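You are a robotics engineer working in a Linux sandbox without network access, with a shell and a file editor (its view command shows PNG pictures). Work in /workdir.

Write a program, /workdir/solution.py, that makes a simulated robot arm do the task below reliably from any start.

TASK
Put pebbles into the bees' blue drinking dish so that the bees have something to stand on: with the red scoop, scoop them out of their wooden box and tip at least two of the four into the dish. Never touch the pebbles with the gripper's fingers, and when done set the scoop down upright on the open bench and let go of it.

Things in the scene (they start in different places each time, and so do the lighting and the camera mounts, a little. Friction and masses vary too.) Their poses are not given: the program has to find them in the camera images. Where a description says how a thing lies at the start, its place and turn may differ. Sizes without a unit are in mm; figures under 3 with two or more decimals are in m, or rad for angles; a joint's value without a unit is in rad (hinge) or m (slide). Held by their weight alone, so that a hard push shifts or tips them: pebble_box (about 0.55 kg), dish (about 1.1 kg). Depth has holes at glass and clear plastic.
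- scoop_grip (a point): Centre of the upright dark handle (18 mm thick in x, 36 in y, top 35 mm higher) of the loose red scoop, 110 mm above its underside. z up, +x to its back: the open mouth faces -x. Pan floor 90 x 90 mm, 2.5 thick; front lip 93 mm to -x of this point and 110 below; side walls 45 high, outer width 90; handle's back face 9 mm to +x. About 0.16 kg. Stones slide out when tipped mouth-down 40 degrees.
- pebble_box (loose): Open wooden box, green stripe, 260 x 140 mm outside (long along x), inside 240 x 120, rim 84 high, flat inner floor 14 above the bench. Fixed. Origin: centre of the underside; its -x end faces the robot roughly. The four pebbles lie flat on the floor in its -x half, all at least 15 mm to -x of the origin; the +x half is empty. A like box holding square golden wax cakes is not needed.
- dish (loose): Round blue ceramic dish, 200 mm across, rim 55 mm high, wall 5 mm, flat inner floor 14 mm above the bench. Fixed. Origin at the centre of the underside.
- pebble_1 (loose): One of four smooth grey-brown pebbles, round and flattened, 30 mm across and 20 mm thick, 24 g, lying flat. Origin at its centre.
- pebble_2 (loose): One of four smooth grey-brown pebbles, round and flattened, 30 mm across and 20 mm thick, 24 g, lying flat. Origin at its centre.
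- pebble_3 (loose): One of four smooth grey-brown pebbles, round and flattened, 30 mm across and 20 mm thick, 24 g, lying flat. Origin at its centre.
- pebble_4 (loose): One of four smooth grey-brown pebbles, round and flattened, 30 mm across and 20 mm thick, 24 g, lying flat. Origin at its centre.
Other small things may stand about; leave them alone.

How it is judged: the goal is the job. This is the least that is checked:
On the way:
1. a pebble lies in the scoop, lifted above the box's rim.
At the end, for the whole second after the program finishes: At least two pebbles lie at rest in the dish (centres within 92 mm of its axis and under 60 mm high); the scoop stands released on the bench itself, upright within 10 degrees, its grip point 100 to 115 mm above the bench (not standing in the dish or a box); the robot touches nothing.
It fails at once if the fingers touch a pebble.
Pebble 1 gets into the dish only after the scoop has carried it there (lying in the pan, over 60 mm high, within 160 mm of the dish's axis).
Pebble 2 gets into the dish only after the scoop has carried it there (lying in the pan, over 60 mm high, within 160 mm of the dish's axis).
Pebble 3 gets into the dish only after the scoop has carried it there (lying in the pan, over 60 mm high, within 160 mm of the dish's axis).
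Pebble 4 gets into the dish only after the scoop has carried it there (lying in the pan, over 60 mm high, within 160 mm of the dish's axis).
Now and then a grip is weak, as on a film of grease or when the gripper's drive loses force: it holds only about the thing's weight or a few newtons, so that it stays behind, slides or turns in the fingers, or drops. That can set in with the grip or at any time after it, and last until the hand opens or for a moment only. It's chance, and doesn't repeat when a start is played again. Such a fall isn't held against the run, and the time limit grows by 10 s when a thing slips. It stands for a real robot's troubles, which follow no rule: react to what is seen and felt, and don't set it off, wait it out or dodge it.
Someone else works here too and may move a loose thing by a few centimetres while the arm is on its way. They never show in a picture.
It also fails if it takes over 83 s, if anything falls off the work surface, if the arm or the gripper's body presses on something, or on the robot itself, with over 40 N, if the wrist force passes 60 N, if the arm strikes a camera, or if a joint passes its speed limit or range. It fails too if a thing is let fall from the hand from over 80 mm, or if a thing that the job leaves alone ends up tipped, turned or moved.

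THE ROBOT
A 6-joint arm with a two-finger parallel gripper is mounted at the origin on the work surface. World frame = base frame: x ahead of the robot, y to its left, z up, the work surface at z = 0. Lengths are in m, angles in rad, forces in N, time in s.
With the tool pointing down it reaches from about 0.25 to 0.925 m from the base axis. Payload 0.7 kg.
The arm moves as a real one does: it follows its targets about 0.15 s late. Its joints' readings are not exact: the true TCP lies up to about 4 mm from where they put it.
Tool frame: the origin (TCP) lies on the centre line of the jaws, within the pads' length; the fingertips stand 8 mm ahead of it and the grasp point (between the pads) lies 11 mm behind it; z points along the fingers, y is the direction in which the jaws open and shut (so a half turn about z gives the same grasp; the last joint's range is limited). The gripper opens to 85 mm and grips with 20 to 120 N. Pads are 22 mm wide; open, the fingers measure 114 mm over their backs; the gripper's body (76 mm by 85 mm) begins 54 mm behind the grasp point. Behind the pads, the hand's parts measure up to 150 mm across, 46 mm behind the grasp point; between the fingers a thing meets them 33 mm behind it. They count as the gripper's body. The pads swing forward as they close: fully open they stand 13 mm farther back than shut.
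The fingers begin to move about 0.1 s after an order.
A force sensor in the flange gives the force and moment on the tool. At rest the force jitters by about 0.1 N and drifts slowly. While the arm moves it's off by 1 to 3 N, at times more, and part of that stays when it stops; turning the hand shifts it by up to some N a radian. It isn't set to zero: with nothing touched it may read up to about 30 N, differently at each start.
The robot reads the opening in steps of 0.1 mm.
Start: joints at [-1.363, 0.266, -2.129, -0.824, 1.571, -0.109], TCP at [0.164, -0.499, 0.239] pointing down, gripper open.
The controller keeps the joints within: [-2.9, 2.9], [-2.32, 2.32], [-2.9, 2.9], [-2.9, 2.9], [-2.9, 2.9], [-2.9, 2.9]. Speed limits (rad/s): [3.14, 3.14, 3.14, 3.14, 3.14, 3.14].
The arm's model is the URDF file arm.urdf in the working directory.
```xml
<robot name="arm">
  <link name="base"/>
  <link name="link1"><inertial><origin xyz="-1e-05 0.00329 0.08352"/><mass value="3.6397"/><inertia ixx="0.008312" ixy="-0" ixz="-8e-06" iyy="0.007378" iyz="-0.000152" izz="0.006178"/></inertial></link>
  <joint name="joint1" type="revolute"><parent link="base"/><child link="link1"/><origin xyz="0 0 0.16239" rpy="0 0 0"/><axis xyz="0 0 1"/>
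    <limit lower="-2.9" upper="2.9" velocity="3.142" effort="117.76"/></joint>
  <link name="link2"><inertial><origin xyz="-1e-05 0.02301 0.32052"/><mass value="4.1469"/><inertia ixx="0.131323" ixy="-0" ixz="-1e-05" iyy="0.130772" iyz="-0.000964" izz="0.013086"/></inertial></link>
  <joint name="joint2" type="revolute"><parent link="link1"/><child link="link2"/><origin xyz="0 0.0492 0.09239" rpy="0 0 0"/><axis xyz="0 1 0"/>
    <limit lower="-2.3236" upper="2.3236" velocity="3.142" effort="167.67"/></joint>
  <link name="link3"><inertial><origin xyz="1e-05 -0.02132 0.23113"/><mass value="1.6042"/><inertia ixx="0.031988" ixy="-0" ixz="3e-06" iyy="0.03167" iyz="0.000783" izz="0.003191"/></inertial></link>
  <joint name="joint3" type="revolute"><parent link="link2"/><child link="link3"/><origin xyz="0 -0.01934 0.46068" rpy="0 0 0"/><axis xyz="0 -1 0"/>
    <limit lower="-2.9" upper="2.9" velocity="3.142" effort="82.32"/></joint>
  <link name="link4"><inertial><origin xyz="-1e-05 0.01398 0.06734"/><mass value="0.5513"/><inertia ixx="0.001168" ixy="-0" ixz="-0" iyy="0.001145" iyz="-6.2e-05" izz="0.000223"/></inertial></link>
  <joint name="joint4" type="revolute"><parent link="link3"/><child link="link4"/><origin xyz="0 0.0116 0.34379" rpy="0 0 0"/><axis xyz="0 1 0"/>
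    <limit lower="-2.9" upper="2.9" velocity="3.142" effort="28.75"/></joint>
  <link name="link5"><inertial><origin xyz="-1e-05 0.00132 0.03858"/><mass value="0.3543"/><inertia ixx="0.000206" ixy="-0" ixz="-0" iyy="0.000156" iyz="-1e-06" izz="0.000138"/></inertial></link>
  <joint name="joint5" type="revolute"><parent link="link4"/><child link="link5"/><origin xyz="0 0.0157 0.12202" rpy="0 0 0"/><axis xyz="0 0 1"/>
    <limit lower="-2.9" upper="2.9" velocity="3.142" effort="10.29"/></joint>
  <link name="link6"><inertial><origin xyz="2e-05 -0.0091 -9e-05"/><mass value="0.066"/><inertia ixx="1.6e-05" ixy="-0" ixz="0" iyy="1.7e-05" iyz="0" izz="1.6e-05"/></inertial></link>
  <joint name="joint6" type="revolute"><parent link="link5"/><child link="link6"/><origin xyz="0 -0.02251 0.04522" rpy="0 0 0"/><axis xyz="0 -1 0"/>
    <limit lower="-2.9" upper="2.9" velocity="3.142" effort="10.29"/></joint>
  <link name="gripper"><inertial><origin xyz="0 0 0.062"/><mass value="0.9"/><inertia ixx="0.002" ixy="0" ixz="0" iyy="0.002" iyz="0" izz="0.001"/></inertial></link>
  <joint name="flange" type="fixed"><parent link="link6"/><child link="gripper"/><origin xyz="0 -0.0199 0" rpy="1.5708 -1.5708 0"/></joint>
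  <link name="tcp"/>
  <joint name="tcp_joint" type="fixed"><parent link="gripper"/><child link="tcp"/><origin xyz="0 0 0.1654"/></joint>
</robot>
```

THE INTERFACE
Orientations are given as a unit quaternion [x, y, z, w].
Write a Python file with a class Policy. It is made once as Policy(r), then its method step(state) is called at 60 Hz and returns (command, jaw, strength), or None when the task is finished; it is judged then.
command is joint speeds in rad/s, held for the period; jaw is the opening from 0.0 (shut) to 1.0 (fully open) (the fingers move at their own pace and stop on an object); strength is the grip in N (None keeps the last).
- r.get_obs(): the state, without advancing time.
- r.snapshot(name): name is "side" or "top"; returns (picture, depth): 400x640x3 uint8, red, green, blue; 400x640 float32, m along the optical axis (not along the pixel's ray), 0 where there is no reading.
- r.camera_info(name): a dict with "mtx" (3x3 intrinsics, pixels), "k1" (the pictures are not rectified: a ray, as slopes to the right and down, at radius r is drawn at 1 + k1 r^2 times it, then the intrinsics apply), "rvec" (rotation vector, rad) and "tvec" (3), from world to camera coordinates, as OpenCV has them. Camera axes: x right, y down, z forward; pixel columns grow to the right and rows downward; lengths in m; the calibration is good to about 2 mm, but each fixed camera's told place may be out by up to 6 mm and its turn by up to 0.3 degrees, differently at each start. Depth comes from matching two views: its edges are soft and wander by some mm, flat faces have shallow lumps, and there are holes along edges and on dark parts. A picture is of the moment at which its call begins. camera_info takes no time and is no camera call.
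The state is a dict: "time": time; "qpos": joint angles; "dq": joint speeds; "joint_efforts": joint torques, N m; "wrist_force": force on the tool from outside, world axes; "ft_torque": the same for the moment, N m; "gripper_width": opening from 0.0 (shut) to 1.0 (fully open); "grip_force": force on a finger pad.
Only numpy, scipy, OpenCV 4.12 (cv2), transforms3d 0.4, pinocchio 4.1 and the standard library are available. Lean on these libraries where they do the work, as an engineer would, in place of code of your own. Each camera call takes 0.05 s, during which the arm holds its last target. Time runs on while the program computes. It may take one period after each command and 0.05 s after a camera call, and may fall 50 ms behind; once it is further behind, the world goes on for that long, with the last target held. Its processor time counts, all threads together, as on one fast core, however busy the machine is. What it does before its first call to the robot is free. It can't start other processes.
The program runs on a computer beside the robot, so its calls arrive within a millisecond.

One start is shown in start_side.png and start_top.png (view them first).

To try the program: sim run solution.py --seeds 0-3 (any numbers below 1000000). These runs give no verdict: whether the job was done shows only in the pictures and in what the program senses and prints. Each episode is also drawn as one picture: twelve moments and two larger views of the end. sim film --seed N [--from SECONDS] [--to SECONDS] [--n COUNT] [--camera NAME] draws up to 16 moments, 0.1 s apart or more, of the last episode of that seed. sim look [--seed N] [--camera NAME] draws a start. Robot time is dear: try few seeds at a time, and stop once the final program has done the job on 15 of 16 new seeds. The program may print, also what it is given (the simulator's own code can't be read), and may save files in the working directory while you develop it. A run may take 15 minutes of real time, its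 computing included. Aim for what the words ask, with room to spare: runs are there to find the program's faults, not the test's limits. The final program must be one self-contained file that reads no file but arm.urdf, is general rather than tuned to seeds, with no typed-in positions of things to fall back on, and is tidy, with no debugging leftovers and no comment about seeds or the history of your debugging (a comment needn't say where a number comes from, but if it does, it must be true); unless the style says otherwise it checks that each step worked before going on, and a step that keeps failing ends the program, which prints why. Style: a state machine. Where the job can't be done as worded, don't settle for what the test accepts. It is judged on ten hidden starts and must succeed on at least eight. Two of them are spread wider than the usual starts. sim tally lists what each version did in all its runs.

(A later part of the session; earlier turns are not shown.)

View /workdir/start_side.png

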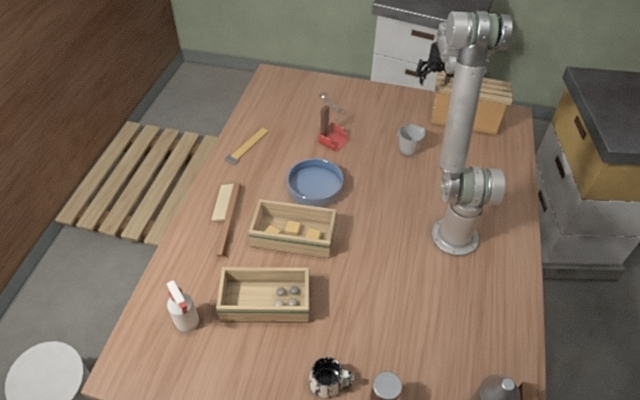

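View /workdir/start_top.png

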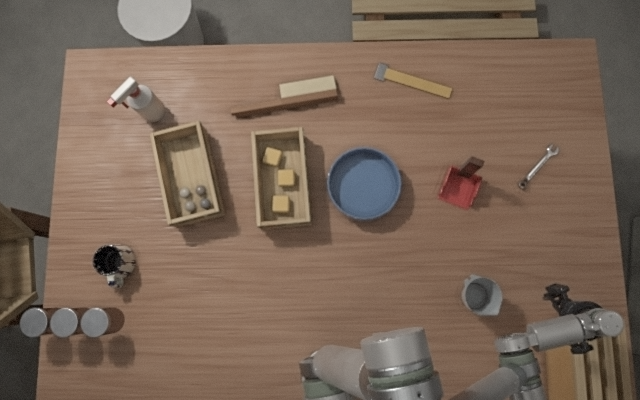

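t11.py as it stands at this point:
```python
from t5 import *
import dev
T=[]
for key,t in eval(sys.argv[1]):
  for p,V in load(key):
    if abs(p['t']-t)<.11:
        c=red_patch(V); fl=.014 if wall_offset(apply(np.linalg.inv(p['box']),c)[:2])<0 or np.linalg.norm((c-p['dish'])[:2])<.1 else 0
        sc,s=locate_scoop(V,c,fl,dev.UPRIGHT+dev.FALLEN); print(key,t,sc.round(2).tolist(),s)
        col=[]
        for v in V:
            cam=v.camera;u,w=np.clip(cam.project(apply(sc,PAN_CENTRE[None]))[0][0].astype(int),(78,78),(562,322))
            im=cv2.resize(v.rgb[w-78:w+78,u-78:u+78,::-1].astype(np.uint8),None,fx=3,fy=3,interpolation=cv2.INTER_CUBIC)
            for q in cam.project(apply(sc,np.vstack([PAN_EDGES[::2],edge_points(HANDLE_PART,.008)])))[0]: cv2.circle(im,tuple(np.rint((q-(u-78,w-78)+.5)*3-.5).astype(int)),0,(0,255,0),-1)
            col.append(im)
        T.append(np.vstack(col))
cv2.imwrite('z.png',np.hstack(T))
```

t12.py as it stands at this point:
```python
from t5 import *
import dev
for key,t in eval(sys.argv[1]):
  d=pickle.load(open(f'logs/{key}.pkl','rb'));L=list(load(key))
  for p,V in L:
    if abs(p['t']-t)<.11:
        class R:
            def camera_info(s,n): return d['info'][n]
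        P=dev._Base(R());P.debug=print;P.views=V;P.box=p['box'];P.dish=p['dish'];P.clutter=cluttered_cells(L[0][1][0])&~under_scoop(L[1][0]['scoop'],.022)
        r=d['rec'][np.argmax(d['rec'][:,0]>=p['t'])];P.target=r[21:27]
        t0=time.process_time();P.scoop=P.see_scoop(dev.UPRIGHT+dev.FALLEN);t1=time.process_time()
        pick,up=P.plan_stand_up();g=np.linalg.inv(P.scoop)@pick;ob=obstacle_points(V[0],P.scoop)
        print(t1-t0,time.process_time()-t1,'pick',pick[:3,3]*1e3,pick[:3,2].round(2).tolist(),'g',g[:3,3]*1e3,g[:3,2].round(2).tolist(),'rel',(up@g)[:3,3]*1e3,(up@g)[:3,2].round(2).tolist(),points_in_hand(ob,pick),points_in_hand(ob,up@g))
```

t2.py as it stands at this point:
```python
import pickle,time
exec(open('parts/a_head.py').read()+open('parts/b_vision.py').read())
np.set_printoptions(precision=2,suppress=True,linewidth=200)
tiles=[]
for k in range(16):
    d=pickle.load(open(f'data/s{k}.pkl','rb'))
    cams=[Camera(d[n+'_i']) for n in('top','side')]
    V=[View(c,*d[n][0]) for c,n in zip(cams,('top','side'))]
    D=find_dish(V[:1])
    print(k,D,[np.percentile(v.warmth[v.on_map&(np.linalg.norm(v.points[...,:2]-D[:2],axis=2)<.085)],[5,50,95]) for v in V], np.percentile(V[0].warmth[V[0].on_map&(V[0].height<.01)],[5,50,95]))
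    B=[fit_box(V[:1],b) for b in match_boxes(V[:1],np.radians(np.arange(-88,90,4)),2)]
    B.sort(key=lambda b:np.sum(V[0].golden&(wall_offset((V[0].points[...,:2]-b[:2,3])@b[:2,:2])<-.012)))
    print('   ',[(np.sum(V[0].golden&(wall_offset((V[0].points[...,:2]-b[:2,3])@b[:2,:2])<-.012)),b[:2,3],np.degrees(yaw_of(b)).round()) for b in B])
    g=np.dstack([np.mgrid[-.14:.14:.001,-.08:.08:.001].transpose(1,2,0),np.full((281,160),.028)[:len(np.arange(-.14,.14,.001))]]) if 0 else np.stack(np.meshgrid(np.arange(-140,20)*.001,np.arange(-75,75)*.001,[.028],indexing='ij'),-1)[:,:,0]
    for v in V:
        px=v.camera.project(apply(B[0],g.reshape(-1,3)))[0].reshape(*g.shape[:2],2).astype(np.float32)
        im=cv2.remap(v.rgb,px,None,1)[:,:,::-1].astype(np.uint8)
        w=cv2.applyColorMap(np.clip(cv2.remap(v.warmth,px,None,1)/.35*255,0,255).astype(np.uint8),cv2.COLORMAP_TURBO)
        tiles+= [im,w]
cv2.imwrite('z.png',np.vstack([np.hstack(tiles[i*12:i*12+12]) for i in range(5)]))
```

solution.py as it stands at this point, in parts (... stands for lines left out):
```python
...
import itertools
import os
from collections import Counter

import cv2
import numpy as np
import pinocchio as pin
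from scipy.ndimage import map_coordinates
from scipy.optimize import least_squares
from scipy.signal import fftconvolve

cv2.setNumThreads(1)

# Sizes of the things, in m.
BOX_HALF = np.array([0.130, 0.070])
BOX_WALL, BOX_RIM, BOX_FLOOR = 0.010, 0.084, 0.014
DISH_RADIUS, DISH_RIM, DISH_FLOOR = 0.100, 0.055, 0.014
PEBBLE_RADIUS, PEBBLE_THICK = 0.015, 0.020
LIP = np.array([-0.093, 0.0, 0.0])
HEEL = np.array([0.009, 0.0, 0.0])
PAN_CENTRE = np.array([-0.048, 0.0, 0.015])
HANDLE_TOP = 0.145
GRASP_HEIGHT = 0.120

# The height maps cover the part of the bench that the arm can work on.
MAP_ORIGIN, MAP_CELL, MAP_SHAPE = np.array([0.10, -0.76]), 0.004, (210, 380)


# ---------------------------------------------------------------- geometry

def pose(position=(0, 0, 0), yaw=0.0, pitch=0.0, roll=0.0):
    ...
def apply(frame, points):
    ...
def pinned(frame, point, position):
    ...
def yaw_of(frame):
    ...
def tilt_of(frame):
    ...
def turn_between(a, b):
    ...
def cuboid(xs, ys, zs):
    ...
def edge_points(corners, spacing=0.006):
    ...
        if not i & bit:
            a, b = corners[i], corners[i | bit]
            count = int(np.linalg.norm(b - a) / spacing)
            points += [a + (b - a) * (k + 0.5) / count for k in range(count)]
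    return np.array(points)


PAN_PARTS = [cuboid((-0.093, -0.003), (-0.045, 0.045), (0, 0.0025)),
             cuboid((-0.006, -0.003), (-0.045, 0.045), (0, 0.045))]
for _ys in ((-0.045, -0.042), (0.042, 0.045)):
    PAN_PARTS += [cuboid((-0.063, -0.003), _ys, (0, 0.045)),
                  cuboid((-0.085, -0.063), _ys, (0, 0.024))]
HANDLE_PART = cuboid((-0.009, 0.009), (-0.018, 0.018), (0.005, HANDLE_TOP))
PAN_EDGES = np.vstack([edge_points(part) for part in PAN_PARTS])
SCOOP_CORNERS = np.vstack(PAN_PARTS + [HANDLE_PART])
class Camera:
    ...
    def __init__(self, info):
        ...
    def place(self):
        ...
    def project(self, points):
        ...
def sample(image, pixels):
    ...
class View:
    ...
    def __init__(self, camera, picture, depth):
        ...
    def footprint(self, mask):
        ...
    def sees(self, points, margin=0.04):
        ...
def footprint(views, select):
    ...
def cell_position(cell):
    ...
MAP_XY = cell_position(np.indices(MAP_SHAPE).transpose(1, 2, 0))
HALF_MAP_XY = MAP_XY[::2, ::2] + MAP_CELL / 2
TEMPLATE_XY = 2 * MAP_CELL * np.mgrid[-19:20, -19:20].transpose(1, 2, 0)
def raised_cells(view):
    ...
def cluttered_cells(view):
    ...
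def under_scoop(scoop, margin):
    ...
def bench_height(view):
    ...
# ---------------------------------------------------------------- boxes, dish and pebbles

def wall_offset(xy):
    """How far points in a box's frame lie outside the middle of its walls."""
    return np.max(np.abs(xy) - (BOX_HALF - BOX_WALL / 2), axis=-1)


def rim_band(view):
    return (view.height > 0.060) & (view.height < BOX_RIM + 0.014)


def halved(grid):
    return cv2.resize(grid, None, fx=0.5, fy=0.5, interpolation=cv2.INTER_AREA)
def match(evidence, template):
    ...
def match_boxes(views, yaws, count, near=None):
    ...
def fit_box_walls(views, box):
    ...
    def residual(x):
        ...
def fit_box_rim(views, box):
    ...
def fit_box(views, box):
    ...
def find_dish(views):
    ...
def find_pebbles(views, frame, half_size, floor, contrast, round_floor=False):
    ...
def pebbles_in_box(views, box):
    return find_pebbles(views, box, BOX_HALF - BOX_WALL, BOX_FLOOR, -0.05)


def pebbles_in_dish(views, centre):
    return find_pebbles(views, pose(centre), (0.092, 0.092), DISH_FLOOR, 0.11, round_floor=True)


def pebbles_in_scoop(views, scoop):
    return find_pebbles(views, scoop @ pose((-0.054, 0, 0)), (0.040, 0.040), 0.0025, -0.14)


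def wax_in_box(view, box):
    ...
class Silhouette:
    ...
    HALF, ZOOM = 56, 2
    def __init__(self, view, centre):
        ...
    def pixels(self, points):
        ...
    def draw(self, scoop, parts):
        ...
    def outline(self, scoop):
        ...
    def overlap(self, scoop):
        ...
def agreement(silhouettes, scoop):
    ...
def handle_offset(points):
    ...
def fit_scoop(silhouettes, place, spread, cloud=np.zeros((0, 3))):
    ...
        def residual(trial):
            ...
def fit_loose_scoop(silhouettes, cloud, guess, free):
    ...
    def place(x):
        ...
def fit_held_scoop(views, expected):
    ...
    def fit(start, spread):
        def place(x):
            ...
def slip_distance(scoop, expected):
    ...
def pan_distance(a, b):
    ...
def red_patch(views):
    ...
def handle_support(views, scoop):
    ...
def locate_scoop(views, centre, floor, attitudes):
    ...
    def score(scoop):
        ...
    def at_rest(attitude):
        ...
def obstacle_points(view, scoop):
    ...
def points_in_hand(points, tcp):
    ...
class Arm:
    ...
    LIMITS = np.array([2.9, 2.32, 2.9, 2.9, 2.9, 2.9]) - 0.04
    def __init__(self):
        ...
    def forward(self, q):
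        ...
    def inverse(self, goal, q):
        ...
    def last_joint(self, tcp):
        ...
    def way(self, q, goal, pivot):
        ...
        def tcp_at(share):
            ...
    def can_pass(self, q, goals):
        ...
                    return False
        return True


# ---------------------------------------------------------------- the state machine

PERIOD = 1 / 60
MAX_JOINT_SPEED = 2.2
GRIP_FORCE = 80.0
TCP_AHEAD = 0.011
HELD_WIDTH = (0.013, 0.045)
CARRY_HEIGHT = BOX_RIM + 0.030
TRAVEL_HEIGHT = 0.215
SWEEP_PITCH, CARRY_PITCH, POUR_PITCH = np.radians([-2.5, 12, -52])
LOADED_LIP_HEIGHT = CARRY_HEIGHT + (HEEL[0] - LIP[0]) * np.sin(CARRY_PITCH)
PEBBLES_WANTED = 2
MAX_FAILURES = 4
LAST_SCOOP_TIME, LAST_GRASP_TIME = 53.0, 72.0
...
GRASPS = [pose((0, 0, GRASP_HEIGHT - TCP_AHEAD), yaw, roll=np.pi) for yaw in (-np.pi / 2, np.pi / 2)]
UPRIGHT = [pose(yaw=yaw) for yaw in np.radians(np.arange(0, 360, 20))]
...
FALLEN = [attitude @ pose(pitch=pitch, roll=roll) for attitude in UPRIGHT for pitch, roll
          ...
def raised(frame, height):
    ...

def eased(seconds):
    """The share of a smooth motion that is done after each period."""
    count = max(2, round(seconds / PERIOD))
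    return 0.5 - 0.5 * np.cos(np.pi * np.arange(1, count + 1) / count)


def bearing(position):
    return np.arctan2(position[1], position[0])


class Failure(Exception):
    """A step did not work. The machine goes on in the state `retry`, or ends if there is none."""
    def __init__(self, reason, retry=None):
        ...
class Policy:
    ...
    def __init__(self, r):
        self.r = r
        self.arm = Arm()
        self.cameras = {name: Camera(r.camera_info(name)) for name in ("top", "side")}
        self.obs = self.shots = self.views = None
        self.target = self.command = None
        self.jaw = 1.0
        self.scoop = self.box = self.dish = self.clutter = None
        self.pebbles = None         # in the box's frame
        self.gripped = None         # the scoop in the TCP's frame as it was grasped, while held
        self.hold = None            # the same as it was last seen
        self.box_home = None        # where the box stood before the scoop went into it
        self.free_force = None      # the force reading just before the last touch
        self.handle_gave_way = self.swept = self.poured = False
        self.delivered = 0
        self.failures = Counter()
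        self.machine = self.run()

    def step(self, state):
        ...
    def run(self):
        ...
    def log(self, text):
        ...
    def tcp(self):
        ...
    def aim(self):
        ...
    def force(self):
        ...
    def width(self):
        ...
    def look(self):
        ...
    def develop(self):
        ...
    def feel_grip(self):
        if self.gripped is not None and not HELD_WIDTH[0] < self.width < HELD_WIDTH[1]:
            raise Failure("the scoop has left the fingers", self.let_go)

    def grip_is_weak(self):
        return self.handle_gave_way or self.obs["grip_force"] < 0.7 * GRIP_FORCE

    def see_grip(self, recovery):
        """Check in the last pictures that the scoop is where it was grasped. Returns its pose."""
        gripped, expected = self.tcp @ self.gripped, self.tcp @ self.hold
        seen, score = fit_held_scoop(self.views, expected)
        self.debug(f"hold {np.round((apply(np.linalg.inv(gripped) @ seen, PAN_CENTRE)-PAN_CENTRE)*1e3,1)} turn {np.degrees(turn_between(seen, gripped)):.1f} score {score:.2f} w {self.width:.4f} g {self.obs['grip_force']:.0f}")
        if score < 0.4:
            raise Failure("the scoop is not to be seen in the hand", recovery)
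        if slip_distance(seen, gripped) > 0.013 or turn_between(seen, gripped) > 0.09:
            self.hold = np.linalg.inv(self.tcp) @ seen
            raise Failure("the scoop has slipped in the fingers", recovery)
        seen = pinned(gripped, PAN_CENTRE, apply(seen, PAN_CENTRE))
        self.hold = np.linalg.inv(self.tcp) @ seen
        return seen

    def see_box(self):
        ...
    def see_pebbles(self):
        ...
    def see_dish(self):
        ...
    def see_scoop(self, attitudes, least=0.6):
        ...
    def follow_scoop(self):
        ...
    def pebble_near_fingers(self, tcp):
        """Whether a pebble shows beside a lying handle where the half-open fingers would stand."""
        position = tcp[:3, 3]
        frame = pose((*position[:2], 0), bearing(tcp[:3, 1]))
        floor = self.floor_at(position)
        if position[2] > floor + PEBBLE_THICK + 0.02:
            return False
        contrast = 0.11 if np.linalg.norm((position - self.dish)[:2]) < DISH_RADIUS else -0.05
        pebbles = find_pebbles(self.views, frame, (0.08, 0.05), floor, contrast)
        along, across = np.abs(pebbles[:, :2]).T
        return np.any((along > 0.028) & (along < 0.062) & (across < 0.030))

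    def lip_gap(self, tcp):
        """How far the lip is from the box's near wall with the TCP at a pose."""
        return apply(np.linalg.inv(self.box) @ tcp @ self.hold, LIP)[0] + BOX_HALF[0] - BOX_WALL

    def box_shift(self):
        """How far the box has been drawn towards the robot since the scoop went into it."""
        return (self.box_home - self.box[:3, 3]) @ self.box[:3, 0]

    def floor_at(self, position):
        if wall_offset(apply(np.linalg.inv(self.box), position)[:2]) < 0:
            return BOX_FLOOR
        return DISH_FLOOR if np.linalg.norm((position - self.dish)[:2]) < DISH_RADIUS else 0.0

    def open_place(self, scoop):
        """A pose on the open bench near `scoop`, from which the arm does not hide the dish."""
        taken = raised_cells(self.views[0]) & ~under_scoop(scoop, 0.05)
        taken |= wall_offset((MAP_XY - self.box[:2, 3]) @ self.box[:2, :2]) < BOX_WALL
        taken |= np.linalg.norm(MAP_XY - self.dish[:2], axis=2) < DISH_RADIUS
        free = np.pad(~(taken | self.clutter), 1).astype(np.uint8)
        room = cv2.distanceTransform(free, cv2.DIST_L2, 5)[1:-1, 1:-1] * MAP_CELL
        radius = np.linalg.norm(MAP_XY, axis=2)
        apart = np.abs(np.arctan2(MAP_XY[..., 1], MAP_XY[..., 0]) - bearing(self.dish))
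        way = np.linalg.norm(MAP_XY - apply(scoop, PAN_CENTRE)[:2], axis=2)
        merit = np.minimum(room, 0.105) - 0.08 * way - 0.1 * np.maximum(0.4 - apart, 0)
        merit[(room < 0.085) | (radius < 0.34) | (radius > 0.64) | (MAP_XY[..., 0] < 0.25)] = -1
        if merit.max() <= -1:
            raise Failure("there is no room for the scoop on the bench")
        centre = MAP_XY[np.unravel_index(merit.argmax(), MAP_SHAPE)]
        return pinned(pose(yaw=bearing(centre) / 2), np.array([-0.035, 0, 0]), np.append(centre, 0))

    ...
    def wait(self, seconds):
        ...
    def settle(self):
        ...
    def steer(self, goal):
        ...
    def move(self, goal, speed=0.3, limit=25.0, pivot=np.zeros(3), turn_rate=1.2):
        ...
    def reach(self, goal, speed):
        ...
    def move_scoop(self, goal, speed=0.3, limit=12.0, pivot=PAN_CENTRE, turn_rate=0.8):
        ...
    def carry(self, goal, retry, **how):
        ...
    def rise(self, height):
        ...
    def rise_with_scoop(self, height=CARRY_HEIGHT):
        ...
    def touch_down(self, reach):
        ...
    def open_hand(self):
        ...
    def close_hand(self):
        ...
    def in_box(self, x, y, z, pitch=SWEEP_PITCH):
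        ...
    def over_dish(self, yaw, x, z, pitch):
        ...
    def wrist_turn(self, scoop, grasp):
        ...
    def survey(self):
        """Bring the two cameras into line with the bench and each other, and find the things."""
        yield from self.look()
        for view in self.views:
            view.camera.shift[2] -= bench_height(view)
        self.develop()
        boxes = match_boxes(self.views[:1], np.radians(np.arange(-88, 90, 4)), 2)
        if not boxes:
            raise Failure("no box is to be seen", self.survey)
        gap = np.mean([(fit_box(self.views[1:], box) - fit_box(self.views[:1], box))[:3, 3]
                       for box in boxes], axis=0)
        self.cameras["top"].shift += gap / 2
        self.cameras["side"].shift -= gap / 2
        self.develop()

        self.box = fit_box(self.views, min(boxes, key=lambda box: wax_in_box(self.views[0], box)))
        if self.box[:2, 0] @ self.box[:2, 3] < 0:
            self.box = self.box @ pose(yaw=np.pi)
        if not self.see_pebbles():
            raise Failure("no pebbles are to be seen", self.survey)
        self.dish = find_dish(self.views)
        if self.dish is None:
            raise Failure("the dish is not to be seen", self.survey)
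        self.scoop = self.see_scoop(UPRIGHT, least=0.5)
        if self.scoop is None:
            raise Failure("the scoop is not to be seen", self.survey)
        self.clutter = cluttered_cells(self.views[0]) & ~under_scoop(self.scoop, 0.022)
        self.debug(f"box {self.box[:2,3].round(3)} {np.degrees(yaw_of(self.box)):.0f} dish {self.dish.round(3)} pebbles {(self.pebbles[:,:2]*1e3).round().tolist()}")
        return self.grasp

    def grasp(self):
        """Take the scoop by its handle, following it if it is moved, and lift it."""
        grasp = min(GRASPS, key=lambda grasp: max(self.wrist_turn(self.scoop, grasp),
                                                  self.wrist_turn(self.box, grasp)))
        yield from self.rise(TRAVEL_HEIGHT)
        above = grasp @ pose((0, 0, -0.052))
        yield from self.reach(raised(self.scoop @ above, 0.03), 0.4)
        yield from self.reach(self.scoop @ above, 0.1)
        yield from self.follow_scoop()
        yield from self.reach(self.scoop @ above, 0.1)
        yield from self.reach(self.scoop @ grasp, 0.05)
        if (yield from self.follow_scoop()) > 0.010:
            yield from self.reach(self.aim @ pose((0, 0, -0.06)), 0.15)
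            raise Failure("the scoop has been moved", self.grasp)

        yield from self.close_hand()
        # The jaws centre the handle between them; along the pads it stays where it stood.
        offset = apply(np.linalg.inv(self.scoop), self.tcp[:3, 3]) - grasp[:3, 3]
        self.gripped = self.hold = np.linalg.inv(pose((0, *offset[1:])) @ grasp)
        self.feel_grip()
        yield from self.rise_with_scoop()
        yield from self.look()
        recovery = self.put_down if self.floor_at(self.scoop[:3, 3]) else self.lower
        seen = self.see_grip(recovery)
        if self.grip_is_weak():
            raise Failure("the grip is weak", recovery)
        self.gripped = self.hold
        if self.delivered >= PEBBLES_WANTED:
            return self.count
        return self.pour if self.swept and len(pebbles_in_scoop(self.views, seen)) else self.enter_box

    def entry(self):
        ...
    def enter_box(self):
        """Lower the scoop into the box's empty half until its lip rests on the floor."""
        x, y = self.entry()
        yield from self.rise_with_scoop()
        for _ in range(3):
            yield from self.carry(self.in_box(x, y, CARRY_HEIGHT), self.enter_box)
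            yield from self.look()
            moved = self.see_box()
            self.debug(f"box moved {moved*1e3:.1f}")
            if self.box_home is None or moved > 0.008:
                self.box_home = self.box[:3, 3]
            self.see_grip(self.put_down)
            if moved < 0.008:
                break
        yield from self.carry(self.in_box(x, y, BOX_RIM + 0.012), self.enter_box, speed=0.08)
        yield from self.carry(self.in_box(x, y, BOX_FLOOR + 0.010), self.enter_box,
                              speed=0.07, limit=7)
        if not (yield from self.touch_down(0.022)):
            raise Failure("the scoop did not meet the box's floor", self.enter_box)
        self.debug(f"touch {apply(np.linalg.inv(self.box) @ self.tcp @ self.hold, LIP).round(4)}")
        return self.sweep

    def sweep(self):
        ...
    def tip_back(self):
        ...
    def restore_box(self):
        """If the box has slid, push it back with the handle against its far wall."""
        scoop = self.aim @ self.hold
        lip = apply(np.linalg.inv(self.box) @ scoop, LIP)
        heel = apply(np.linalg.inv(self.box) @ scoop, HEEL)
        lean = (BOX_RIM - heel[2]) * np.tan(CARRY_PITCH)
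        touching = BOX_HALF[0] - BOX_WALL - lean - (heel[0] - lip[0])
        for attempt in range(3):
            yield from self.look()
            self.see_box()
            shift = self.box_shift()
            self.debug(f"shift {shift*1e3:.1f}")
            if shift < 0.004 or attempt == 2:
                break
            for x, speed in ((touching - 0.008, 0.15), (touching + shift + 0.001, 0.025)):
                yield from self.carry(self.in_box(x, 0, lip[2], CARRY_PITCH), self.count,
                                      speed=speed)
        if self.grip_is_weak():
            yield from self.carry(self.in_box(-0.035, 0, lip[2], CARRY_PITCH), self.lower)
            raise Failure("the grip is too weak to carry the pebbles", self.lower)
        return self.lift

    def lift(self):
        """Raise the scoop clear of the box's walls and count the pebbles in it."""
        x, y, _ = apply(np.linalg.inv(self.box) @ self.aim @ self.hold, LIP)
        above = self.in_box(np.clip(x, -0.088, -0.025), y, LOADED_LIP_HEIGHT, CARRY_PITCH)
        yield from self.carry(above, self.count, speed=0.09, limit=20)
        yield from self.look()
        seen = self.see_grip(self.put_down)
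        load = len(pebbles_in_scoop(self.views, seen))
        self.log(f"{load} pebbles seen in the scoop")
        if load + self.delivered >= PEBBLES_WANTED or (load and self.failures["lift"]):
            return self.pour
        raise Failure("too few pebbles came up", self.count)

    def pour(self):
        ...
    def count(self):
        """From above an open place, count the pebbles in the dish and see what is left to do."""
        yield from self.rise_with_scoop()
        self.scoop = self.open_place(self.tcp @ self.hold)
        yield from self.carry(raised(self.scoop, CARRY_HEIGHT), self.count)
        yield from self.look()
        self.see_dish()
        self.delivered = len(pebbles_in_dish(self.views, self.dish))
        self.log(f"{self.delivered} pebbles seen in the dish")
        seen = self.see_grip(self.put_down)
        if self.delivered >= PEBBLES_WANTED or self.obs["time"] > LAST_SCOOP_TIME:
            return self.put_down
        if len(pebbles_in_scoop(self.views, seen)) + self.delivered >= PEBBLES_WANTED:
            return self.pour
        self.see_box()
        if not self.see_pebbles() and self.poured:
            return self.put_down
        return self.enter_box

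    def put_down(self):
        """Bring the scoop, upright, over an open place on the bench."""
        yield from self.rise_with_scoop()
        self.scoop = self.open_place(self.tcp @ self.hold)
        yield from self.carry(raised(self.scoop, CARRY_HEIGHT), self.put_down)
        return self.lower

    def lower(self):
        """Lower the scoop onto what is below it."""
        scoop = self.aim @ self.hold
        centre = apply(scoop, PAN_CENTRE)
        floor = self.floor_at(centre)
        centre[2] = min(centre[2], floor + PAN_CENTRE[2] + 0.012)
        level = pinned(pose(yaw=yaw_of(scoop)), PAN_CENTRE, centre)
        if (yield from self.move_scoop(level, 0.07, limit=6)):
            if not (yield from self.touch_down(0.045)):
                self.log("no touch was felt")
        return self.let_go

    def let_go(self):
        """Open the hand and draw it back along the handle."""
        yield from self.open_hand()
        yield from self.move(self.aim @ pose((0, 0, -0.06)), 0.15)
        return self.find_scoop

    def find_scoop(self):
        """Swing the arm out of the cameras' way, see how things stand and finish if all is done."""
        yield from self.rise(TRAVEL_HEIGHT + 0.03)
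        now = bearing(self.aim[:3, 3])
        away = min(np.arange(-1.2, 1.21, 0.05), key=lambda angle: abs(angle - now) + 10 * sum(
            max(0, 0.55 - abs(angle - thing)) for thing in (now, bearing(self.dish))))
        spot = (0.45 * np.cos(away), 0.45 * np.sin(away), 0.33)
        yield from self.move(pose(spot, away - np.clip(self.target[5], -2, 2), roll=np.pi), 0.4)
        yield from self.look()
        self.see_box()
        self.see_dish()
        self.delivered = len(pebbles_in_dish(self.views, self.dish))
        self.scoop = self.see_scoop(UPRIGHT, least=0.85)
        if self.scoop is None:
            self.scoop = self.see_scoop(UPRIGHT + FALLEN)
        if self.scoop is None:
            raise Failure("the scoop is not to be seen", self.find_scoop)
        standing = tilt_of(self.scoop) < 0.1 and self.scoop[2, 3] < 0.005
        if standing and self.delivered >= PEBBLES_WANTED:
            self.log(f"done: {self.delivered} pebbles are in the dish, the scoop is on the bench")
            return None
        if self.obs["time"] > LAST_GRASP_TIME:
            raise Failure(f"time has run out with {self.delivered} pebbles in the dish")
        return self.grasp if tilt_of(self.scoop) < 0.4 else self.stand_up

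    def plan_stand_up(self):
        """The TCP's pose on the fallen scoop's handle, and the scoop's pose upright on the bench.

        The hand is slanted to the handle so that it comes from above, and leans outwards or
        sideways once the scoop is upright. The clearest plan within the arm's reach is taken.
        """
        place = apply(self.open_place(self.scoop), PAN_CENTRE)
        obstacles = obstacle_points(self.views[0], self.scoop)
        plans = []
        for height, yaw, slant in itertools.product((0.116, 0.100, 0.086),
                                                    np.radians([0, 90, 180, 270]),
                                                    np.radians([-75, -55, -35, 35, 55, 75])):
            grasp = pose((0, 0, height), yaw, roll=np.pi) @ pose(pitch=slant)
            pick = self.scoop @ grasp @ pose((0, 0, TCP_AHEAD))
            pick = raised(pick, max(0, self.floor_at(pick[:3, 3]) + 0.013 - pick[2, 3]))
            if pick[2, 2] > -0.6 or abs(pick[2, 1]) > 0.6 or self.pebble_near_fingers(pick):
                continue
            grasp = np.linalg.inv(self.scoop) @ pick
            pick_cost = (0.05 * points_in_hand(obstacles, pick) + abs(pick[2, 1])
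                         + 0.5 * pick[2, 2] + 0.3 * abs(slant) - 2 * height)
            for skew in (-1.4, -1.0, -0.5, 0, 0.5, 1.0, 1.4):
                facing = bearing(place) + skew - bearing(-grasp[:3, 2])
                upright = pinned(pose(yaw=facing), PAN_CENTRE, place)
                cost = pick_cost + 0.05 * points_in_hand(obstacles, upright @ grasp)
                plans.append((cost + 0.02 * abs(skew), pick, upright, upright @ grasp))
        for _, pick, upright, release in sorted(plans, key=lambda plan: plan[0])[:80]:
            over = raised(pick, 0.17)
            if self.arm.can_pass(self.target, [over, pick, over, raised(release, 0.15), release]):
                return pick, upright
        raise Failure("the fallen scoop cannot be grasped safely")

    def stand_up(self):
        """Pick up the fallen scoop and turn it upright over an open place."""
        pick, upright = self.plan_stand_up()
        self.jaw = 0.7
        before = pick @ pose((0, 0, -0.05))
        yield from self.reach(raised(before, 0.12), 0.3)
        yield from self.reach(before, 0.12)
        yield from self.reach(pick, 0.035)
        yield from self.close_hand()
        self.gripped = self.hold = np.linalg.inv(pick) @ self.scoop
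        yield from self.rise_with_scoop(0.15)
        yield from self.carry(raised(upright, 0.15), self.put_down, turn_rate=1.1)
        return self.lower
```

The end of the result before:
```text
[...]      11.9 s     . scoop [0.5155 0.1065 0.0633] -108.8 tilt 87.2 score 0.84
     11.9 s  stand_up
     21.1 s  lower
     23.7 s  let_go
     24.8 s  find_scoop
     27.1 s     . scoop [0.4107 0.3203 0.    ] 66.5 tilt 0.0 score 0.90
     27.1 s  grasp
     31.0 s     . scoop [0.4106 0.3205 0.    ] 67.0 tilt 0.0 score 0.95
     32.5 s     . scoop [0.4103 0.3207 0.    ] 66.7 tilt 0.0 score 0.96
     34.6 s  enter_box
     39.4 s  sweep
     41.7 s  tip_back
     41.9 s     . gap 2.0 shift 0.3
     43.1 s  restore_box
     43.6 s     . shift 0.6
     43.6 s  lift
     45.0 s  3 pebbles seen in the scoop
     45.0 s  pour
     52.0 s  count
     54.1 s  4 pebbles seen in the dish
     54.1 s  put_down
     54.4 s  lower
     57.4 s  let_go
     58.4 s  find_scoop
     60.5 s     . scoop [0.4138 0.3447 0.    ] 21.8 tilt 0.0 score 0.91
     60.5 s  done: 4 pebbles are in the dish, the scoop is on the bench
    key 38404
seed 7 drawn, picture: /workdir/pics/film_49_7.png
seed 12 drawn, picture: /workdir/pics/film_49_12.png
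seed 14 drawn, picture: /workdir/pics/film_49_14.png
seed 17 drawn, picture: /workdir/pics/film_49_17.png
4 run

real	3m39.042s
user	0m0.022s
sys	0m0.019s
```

```bash
cd /workdir; python t11.py "[('18871',29.9),('38404',11.9)]"; python t12.py "[('18871',29.9)]"; python show.py 18871 30 39; sim film --seed 12 --from 35 --to 38 --n 4 --camera top; python - <<'E'
import pickle,numpy as np
np.set_printoptions(precision=2,suppress=True,linewidth=200)
r=pickle.load(open('logs/18871.pkl','rb'))['rec']
for x in r[r[:,0]>30][::25]: print(x[0].round(1),x[1:4]*1e3,x[13]*1e3,x[21:27])
E
```

View /workdir/z.png

View /workdir/pics/film_49_12.png

```text
18871 29.9 [[0.0, 0.9, 0.45, 0.36], [-0.0, 0.45, -0.9, -0.54], [-1.0, 0.0, 0.0, 0.01], [0.0, 0.0, 0.0, 1.0]] 0.8758200562324273
38404 11.9 [[-0.32, 0.06, 0.94, 0.52], [-0.95, 0.02, -0.32, 0.11], [-0.04, -1.0, 0.05, 0.06], [0.0, 0.0, 0.0, 1.0]] 0.8356683074592958
scoop [ 0.4 -0.5  0. ] -63.5 tilt 90.0 score 0.88
0.535978313 0.1204896230000001 pick [ 412.7 -642.3   13. ] [-0.26, 0.51, -0.82] g [ -4.    0.  109.7] [0.82, -0.0, -0.57] rel [ 347.7 -494.1  109.7] [0.35, 0.74, -0.57] 0 0
picture: /workdir/pics/part_5_12.png
30.6 [447.9  -44.91 330.47] 84.976112412178 [-0.23 -0.03 -2.15 -0.54  1.57 -2.13]
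31.0 [447.32 -63.63 327.71] 59.460187353629976 [-0.34 -0.   -2.14 -0.53  1.6  -2.02]
31.4 [ 444.66 -153.65  305.16] 59.460187353629976 [-0.58  0.13 -2.04 -0.46  1.65 -1.72]
31.8 [ 440.25 -294.55  270.54] 59.460187353629976 [-0.82  0.37 -1.76 -0.27  1.66 -1.23]
32.2 [ 435.21 -451.07  231.83] 59.460187353629976 [-0.97  0.68 -1.31  0.03  1.63 -0.65]
32.6 [ 430.34 -583.77  198.73] 59.460187353629976 [-1.05  0.98 -0.76  0.39  1.6  -0.18]
33.1 [ 427.32 -658.11  179.11] 59.460187353629976 [-1.08  1.19 -0.33  0.65  1.59  0.02]
33.5 [ 426.82 -668.84  162.56] 59.460187353629976 [-1.08  1.2  -0.44  0.55  1.59  0.02]
33.9 [ 426.62 -668.74   92.81] 59.460187353629976 [-1.08  1.24 -0.54  0.4   1.59  0.02]
34.3 [ 426.02 -668.03   55.06] 59.460187353629976 [-1.08  1.25 -0.57  0.37  1.59  0.02]
34.7 [ 421.9  -661.57   41.77] 59.460187353629976 [-1.08  1.23 -0.66  0.29  1.59  0.02]
35.2 [ 416.31 -651.09   26.36] 59.460187353629976 [-1.08  1.21 -0.76  0.22  1.59  0.02]
35.6 [ 412.4  -643.77   14.56] 59.460187353629976 [-1.08  1.2  -0.79  0.19  1.59  0.02]
36.0 [ 412.4  -643.5    14.16] 33.94426229508197 [-1.08  1.2  -0.79  0.19  1.59  0.02]
36.4 [ 411.   -640.99   27.23] 35.676112412177986 [-1.08  1.14 -0.77  0.27  1.59  0.02]
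36.8 [ 412.2  -643.04  103.91] 20.782201405152225 [-1.08  1.11 -0.73  0.34  1.59  0.02]
37.2 [ 412.9  -642.54  105.05] 80.81967213114754 [-1.08  1.11 -0.73  0.34  1.59  0.02]
37.6 [ 421.8  -659.16  134.82] 84.976112412178 [-1.08  1.21 -0.37  0.6   1.59  0.02]
38.1 [ 429.01 -672.62  170.46] 84.976112412178 [-1.08  1.28 -0.09  0.81  1.59  0.02]
```

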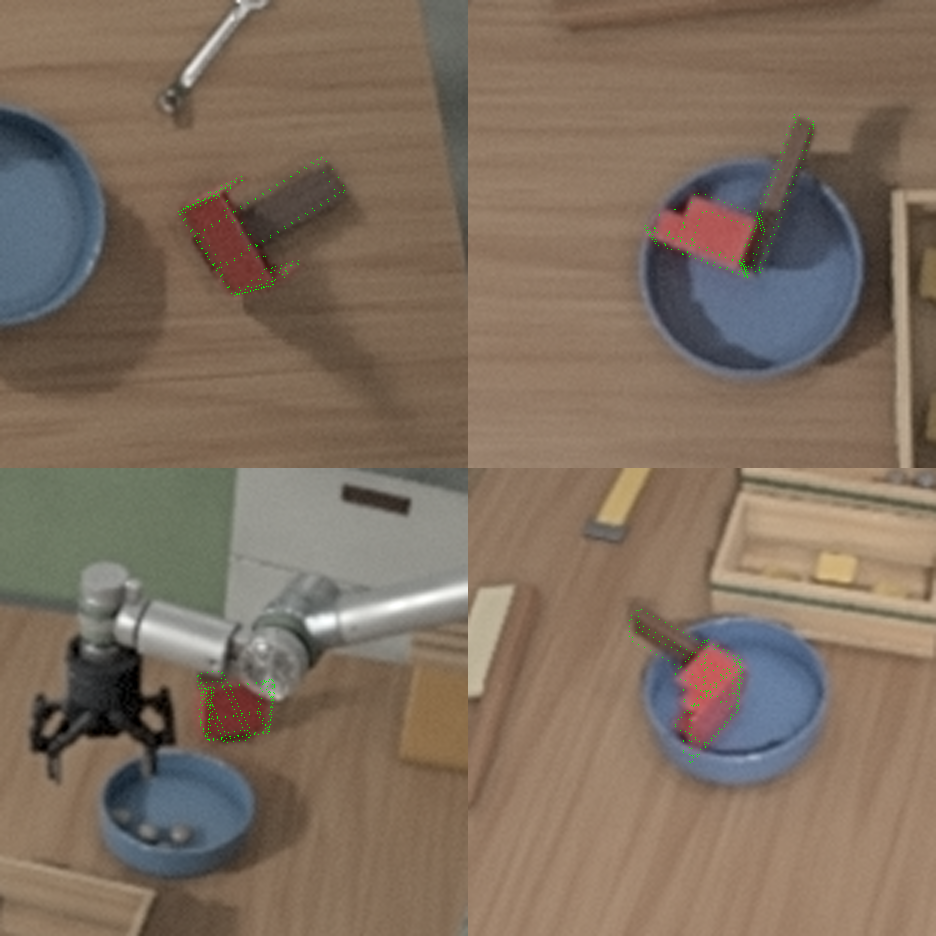

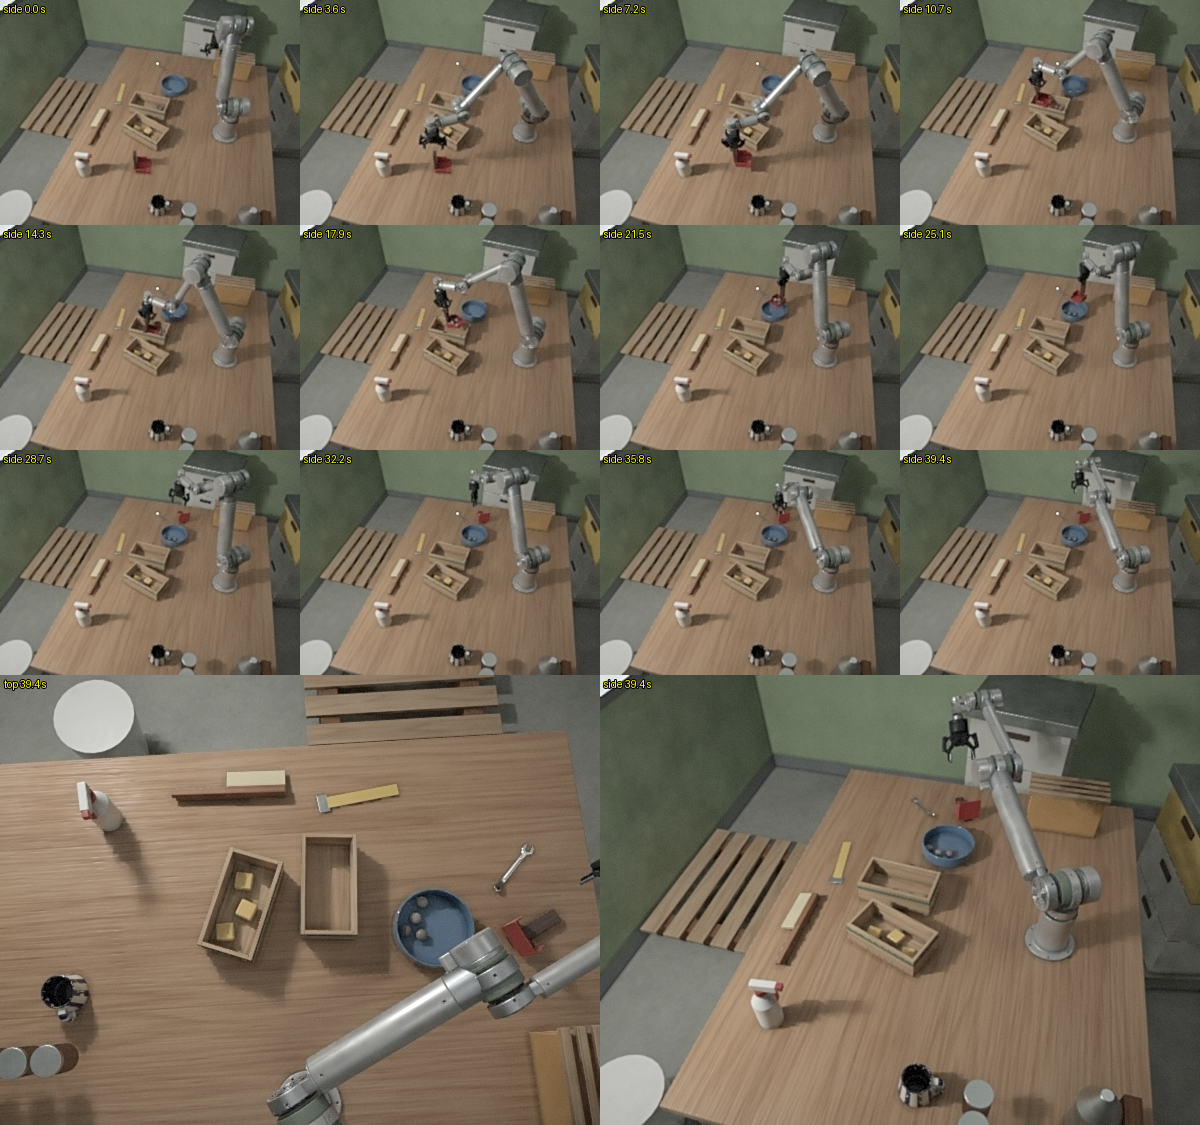

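```bash
cd /workdir; python - <<'E'
s=open('parts/c_control.py').read()
def rep(a,b,n=1):
    global s
    assert s.count(a)>=1,a
    s=s.replace(a,b)
rep("def see_grip(self, recovery):","def see_grip(self):")
rep('in the hand", recovery)','in the hand", self.lower)');rep('fingers", recovery)','fingers", self.lower)')
rep("        recovery = self.put_down if self.floor_at(self.scoop[:3, 3]) else self.lower\n","")
rep("self.see_grip(recovery)","self.see_grip()");rep('is weak", recovery)','is weak", self.lower)');rep("self.see_grip(self.put_down)","self.see_grip()")
rep("            yield from self.carry(self.in_box(-0.035, 0, lip[2], CARRY_PITCH), self.lower)\n","")
a=s.index("    def lower(self)"); b=s.index("    def let_go(")
s=s[:a]+'''    def lower(self):
        """Lower the scoop, level, onto what is below it; in the box or the dish, clear of the walls."""
        scoop = self.aim @ self.hold
        centre = apply(scoop, PAN_CENTRE)
        level = pinned(pose(yaw=yaw_of(scoop)), PAN_CENTRE, centre)
        if within_box(self.box, centre):
            level = self.in_box(-0.025, 0, level[2, 3], 0)
        elif self.within_dish(centre):
            level = self.over_dish(yaw_of(scoop), -0.05, level[2, 3], 0)
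        near_floor = raised(level, min(0, self.floor_at(centre) + 0.012 - level[2, 3]))
        if ((yield from self.move_scoop(level, 0.12, limit=6))
                and (yield from self.move_scoop(near_floor, 0.07, limit=6))
                and not (yield from self.touch_down(0.045))):
            self.log("no touch was felt")
        return self.let_go

'''+s[b:]
a=s.index("    def floor_at("); b=s.index("    def open_place(")
s=s[:a]+'''    def within_dish(self, position):
        return np.linalg.norm((position - self.dish)[:2]) < DISH_RADIUS

    def floor_at(self, position):
        if any(within_box(box, position) for box in (self.box, *self.other_boxes)):
            return BOX_FLOOR
        return DISH_FLOOR if self.within_dish(position) else 0.0

'''+s[b:]
rep("0.11 if np.linalg.norm((position - self.dish)[:2]) < DISH_RADIUS else -0.05","ON_BLUE if self.within_dish(position) else ON_WOOD")
rep("        self.box = fit_box(self.views, min(boxes, key=lambda box: wax_in_box(self.views[0], box)))\n","        box, *self.other_boxes = sorted(boxes, key=lambda box: wax_in_box(self.views[0], box))\n        self.box = fit_box(self.views, box)\n")
rep("self.scoop = self.box = self.dish = self.clutter = None","self.scoop = self.box = self.other_boxes = self.dish = self.clutter = None")
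rep('''        yield from self.rise(TRAVEL_HEIGHT + 0.03)
        now =''','''        yield from self.move(straightened(self.aim, TRAVEL_HEIGHT + 0.03), 0.2)
        now =''')
rep('''def bearing(''','''def straightened(tcp, height):
    """The nearest pose with the tool pointing down, no lower than `height` and within easy reach."""
    result = tcp.copy()
    result[:3, :3] = Rotation.align_vectors([(0, 0, -1)], [tcp[:3, 2]])[0].as_matrix() @ tcp[:3, :3]
    result[:2, 3] *= min(1, 0.75 / np.linalg.norm(tcp[:2, 3]))
    result[2, 3] = max(tcp[2, 3], height)
    return result


def bearing(''')
rep("(radius > 0.64)","(radius > 0.62)")
rep("- 0.1 * np.maximum(0.4 - apart, 0)","- 0.1 * np.maximum(0.4 - apart, 0)")
rep('''        yield from self.reach(pick, 0.035)
        yield from self.close_hand()
        self.gripped = self.hold = np.linalg.inv(pick) @ self.scoop
''','''        yield from self.reach(pick, 0.035)
        # A handle that lies on a floor needs all the depth there is, less the pads' swing.
        if pick[2, 3] < self.floor_at(pick[:3, 3]) + 0.015 and (yield from self.touch_down(0.02)):
            yield from self.move(raised(self.aim, 0.005), 0.02)
            yield from self.wait(0.2)
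        yield from self.close_hand()
        self.gripped = self.hold = np.linalg.inv(self.tcp) @ self.scoop
''')
rep('''+ 0.5 * pick[2, 2] + 0.3 * abs(slant) - 2 * height)''','''+ 2 * pick[2, 2] + 0.2 * abs(slant) + 2 * abs(height - 0.1))''')
rep("self.rise_with_scoop(0.15)","self.rise_with_scoop(0.13)");rep("raised(upright, 0.15)","raised(upright, 0.13)");rep("raised(release, 0.15)","raised(release, 0.13)")
rep('''        grasp = min(GRASPS, key=lambda grasp: max(self.wrist_turn(self.scoop, grasp),
                                                  self.wrist_turn(self.box, grasp)))
''','''        usable = [grasp for grasp in GRASPS if self.wrist_turn(self.scoop, grasp) < MAX_WRIST_TURN]
        grasp = min(usable, key=lambda grasp: max(self.wrist_turn(self.scoop, grasp),
                                                  self.wrist_turn(self.box, grasp)))
''')
rep('''        x, y = self.entry()
''','''        x, y = self.entry()
        if self.wrist_turn(self.box, np.linalg.inv(self.hold)) > MAX_WRIST_TURN:
            raise Failure("the wrist cannot turn far enough with this grasp", self.put_down)
''')
rep("MAX_JOINT_SPEED = 2.2\n","MAX_JOINT_SPEED, MAX_WRIST_TURN = 2.2, 2.7\n")
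rep('''        if self.obs["time"] > LAST_GRASP_TIME:''','''        self.see_pebbles()
        if self.obs["time"] > LAST_GRASP_TIME:''') if 0 else None
open('parts/c_control.py','w').write(s)
s=open('parts/b_vision.py').read()
rep("def rim_band(",'''def within_box(box, position):
    return wall_offset(apply(np.linalg.inv(box), position)[:2]) < 0


def rim_band(''')
rep("BOX_FLOOR, -0.05)","BOX_FLOOR, ON_WOOD)");rep("DISH_FLOOR, 0.11, round_floor=True)","DISH_FLOOR, ON_BLUE, round_floor=True)");rep("0.0025, -0.14)","PAN_FLOOR, ON_RED)")
open('parts/b_vision.py','w').write(s)
s=open('parts/a_head.py').read()
rep("from scipy.signal import fftconvolve\n","from scipy.signal import fftconvolve\nfrom scipy.spatial.transform import Rotation\n")
rep("HANDLE_TOP = 0.145\nGRASP_HEIGHT = 0.120\n","PAN_FLOOR, GRASP_HEIGHT, HANDLE_TOP = 0.0025, 0.120, 0.145\n\n# The least difference in warmth, (red - blue) / (red + blue), of a pebble from what it lies on.\nON_WOOD, ON_BLUE, ON_RED = -0.05, 0.11, -0.14\n")
rep("(0, 0.0025))","(0, PAN_FLOOR))")
open('parts/a_head.py','w').write(s)
E
cat > build.sh <<'E'
cat parts/a_head.py parts/b_vision.py parts/c_control.py | grep -v 'self\.debug(' > solution.py
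cat parts/a_head.py parts/b_vision.py parts/c_control.py parts/d_dev.py > dev.py
E
sh build.sh; rm logs/*
echo '{"18871":["count",1.0,"drop"],"31547":["enter_box",1.2,"drop"],"35449":["sweep",0.5,"weak"],"37271":["pour",1.0,"drop"]}' > inject.json
time sim run dev.py --seeds 10,12,13,14 > run4.txt; cat run4.txt | cut -c1-170 | grep -v '\. \(touch\|dish\|box\|hold\)'
```

```text
seed 10: ran (38.55 s, 1.55 s of it while the program computed)
  peaks (forces smoothed over 0.04 s; joint_speed as a share of its limit): {'wrist_N': 12.54, 'joint_speed': 0.61}
  printed:
      0.1 s  survey
      0.2 s     . scoop [ 0.5742 -0.3208  0.    ] 16.4 tilt 0.0 score 0.91
      0.2 s  grasp
      2.9 s     . scoop [ 0.5758 -0.3219  0.    ] 13.2 tilt 0.0 score 0.93
      4.3 s     . scoop [ 0.5766 -0.3232  0.    ] 13.1 tilt 0.0 score 0.89
      6.4 s  enter_box
     11.7 s  sweep
     14.0 s  tip_back
     14.2 s     . gap 0.7 shift 0.6
     15.5 s  restore_box
     16.0 s     . shift 0.3
     16.0 s  lift
     17.3 s  4 pebbles seen in the scoop
     17.3 s  pour
     18.9 s  pour failed: the scoop has slipped in the fingers
     18.9 s  lower
     19.2 s  lower failed: the scoop has left the fingers
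     19.2 s  let_go
     20.4 s  find_scoop
     22.2 s     . scoop [0.5937 0.0623 0.014 ] 5.9 tilt 0.0 score 0.89
     22.2 s  grasp
     25.6 s     . scoop [0.5969 0.0633 0.014 ] 5.9 tilt 0.0 score 0.91
     27.1 s     . scoop [0.5947 0.0641 0.014 ] 8.2 tilt 0.0 score 0.90
     29.1 s  count
     30.7 s  2 pebbles seen in the dish
     30.7 s  put_down
     30.9 s  lower
     33.9 s  let_go
     35.0 s  find_scoop
     37.1 s     . scoop [0.3786 0.2189 0.    ] 17.0 tilt 0.0 score 0.90
     37.1 s  done: 2 pebbles are in the dish, the scoop is on the bench
    key 37271
seed 12: ran (33.77 s, 2.36 s of it while the program computed)
  peaks (forces smoothed over 0.04 s; joint_speed as a share of its limit): {'wrist_N': 12.62, 'joint_speed': 0.56}
  printed:
      0.1 s  survey
      0.2 s     . scoop [0.4974 0.3858 0.    ] 11.6 tilt 0.0 score 0.90
      0.2 s  grasp
      4.0 s     . scoop [0.4967 0.3852 0.    ] 12.0 tilt 0.0 score 0.84
      5.6 s     . scoop [0.4966 0.3861 0.    ] 12.5 tilt 0.0 score 0.88
      7.7 s  enter_box
     12.3 s  sweep
     14.6 s  tip_back
     14.8 s     . gap 9.5 shift 11.7
     15.6 s  restore_box
     16.2 s     . shift 14.2
     18.1 s     . shift -3.1
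     18.1 s  lift
     19.7 s  2 pebbles seen in the scoop
     19.7 s  pour
     27.0 s  count
     28.8 s  count failed: the scoop has left the fingers
     28.8 s  let_go
     30.0 s  find_scoop
     31.5 s     . scoop [ 0.3308 -0.087   0.0338] 96.2 tilt 0.0 score 0.41
     31.5 s     . scoop [ 0.3353 -0.1273  0.0856] 95.9 tilt 120.0 score 0.89
     31.5 s  stand_up
     31.5 s  stand_up failed: the fallen scoop cannot be grasped safely
     31.5 s  giving up, because the fallen scoop cannot be grasped safely
    key 18871
seed 13: ran (45.03 s, 1.36 s of it while the program computed)
  peaks (forces smoothed over 0.04 s; joint_speed as a share of its limit): {'wrist_N': 12.68, 'joint_speed': 0.63}; upsets: ['scoop was moved 32 mm at 1.4 s']
  printed:
      0.0 s  survey
      0.1 s     . scoop [ 0.4975 -0.34    0.    ] -7.3 tilt 0.0 score 0.90
      0.1 s  grasp
      2.7 s     . scoop [ 0.4794 -0.3669  0.    ] -7.2 tilt 0.0 score 0.91
      4.5 s     . scoop [ 0.4794 -0.365   0.    ] -6.3 tilt 0.0 score 0.93
      6.6 s  enter_box
     11.4 s  sweep
     13.7 s  tip_back
     13.8 s     . gap -0.3 shift -0.2
     15.1 s  restore_box
     15.6 s     . shift 0.4
     15.6 s  restore_box failed: the grip is too weak to carry the pebbles
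     15.6 s  lower
     18.2 s  let_go
     19.3 s  find_scoop
     21.5 s     . scoop [0.5941 0.0745 0.014 ] -4.7 tilt 0.0 score 0.88
     21.5 s  grasp
     24.9 s     . scoop [0.594  0.0749 0.014 ] -6.2 tilt 0.0 score 0.84
     26.4 s     . scoop [0.591  0.0769 0.014 ] 0.5 tilt 0.0 score 0.78
     28.6 s  pour
     35.2 s  count
     37.2 s  4 pebbles seen in the dish
     37.2 s  put_down
     37.5 s  lower
     40.5 s  let_go
     41.6 s  find_scoop
     43.6 s     . scoop [ 0.3567 -0.2798  0.    ] -22.3 tilt 0.0 score 0.90
     43.6 s  done: 4 pebbles are in the dish, the scoop is on the bench
    key 35449
seed 14: ran (83.75 s, 3.02 s of it while the program computed)
  peaks (forces smoothed over 0.04 s; joint_speed as a share of its limit): {'wrist_N': 13.14, 'joint_speed': 0.64}
  printed:
      0.1 s  survey
      0.2 s     . scoop [ 0.4853 -0.3586  0.    ] 4.6 tilt 0.0 score 0.93
      0.2 s  grasp
      2.8 s     . scoop [ 0.4855 -0.3587  0.    ] 3.5 tilt 0.0 score 0.91
      4.2 s     . scoop [ 0.4862 -0.3596  0.    ] 4.3 tilt 0.0 score 0.89
      6.3 s  enter_box
      8.3 s  enter_box failed: the scoop has left the fingers
      8.3 s  let_go
      9.5 s  find_scoop
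     11.3 s     . scoop [0.6271 0.0877 0.0248] -97.1 tilt 0.0 score 0.39
     11.3 s     . scoop [0.6089 0.127  0.0097] 113.9 tilt 90.0 score 0.85
     11.3 s  stand_up
     21.8 s  lower
     24.8 s  let_go
     25.8 s  find_scoop
     28.1 s     . scoop [0.2683 0.2113 0.    ] 151.4 tilt 0.0 score 0.93
     28.1 s  grasp
     30.8 s     . scoop [0.2686 0.212  0.    ] 151.0 tilt 0.0 score 0.94
     32.3 s     . scoop [0.2683 0.2115 0.    ] 152.0 tilt 0.0 score 0.93
     33.8 s  grasp failed: the scoop has left the fingers
     33.8 s  let_go
     35.0 s  find_scoop
     36.5 s     . scoop [0.2654 0.2088 0.    ] 150.3 tilt 0.0 score 0.93
     36.5 s  grasp
     38.6 s     . scoop [0.2659 0.2094 0.    ] 150.0 tilt 0.0 score 0.93
     40.1 s     . scoop [0.2659 0.2092 0.    ] 150.1 tilt 0.0 score 0.93
     42.2 s  enter_box
     48.3 s  sweep
     50.6 s  tip_back
     50.7 s     . gap 3.6 shift 4.7
     52.0 s  restore_box
     52.5 s     . shift 4.5
     54.0 s     . shift -2.7
     54.0 s  restore_box failed: the grip is too weak to carry the pebbles
     54.0 s  lower
     56.4 s  let_go
     57.5 s  find_scoop
     59.7 s     . scoop [0.6138 0.2974 0.014 ] 5.6 tilt 0.0 score 0.87
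     59.7 s  grasp
     63.0 s     . scoop [0.6153 0.2936 0.014 ] 2.1 tilt 0.0 score 0.85
     64.4 s     . scoop [0.6125 0.2993 0.014 ] 8.9 tilt 0.0 score 0.76
     66.7 s  pour
     73.4 s  count
     75.7 s  4 pebbles seen in the dish
     75.7 s  put_down
     75.9 s  lower
     79.1 s  let_go
     80.2 s  find_scoop
     82.3 s     . scoop [0.3342 0.1891 0.    ] 15.6 tilt 0.0 score 0.92
     82.3 s  done: 4 pebbles are in the dish, the scoop is on the bench
    key 31547
seed 10 drawn, picture: /workdir/pics/film_53_10.png
seed 12 drawn, picture: /workdir/pics/film_53_12.png
seed 13 drawn, picture: /workdir/pics/film_53_13.png
seed 14 drawn, picture: /workdir/pics/film_53_14.png
4 run

real	6m52.468s
user	0m0.033s
sys	0m0.014s
```

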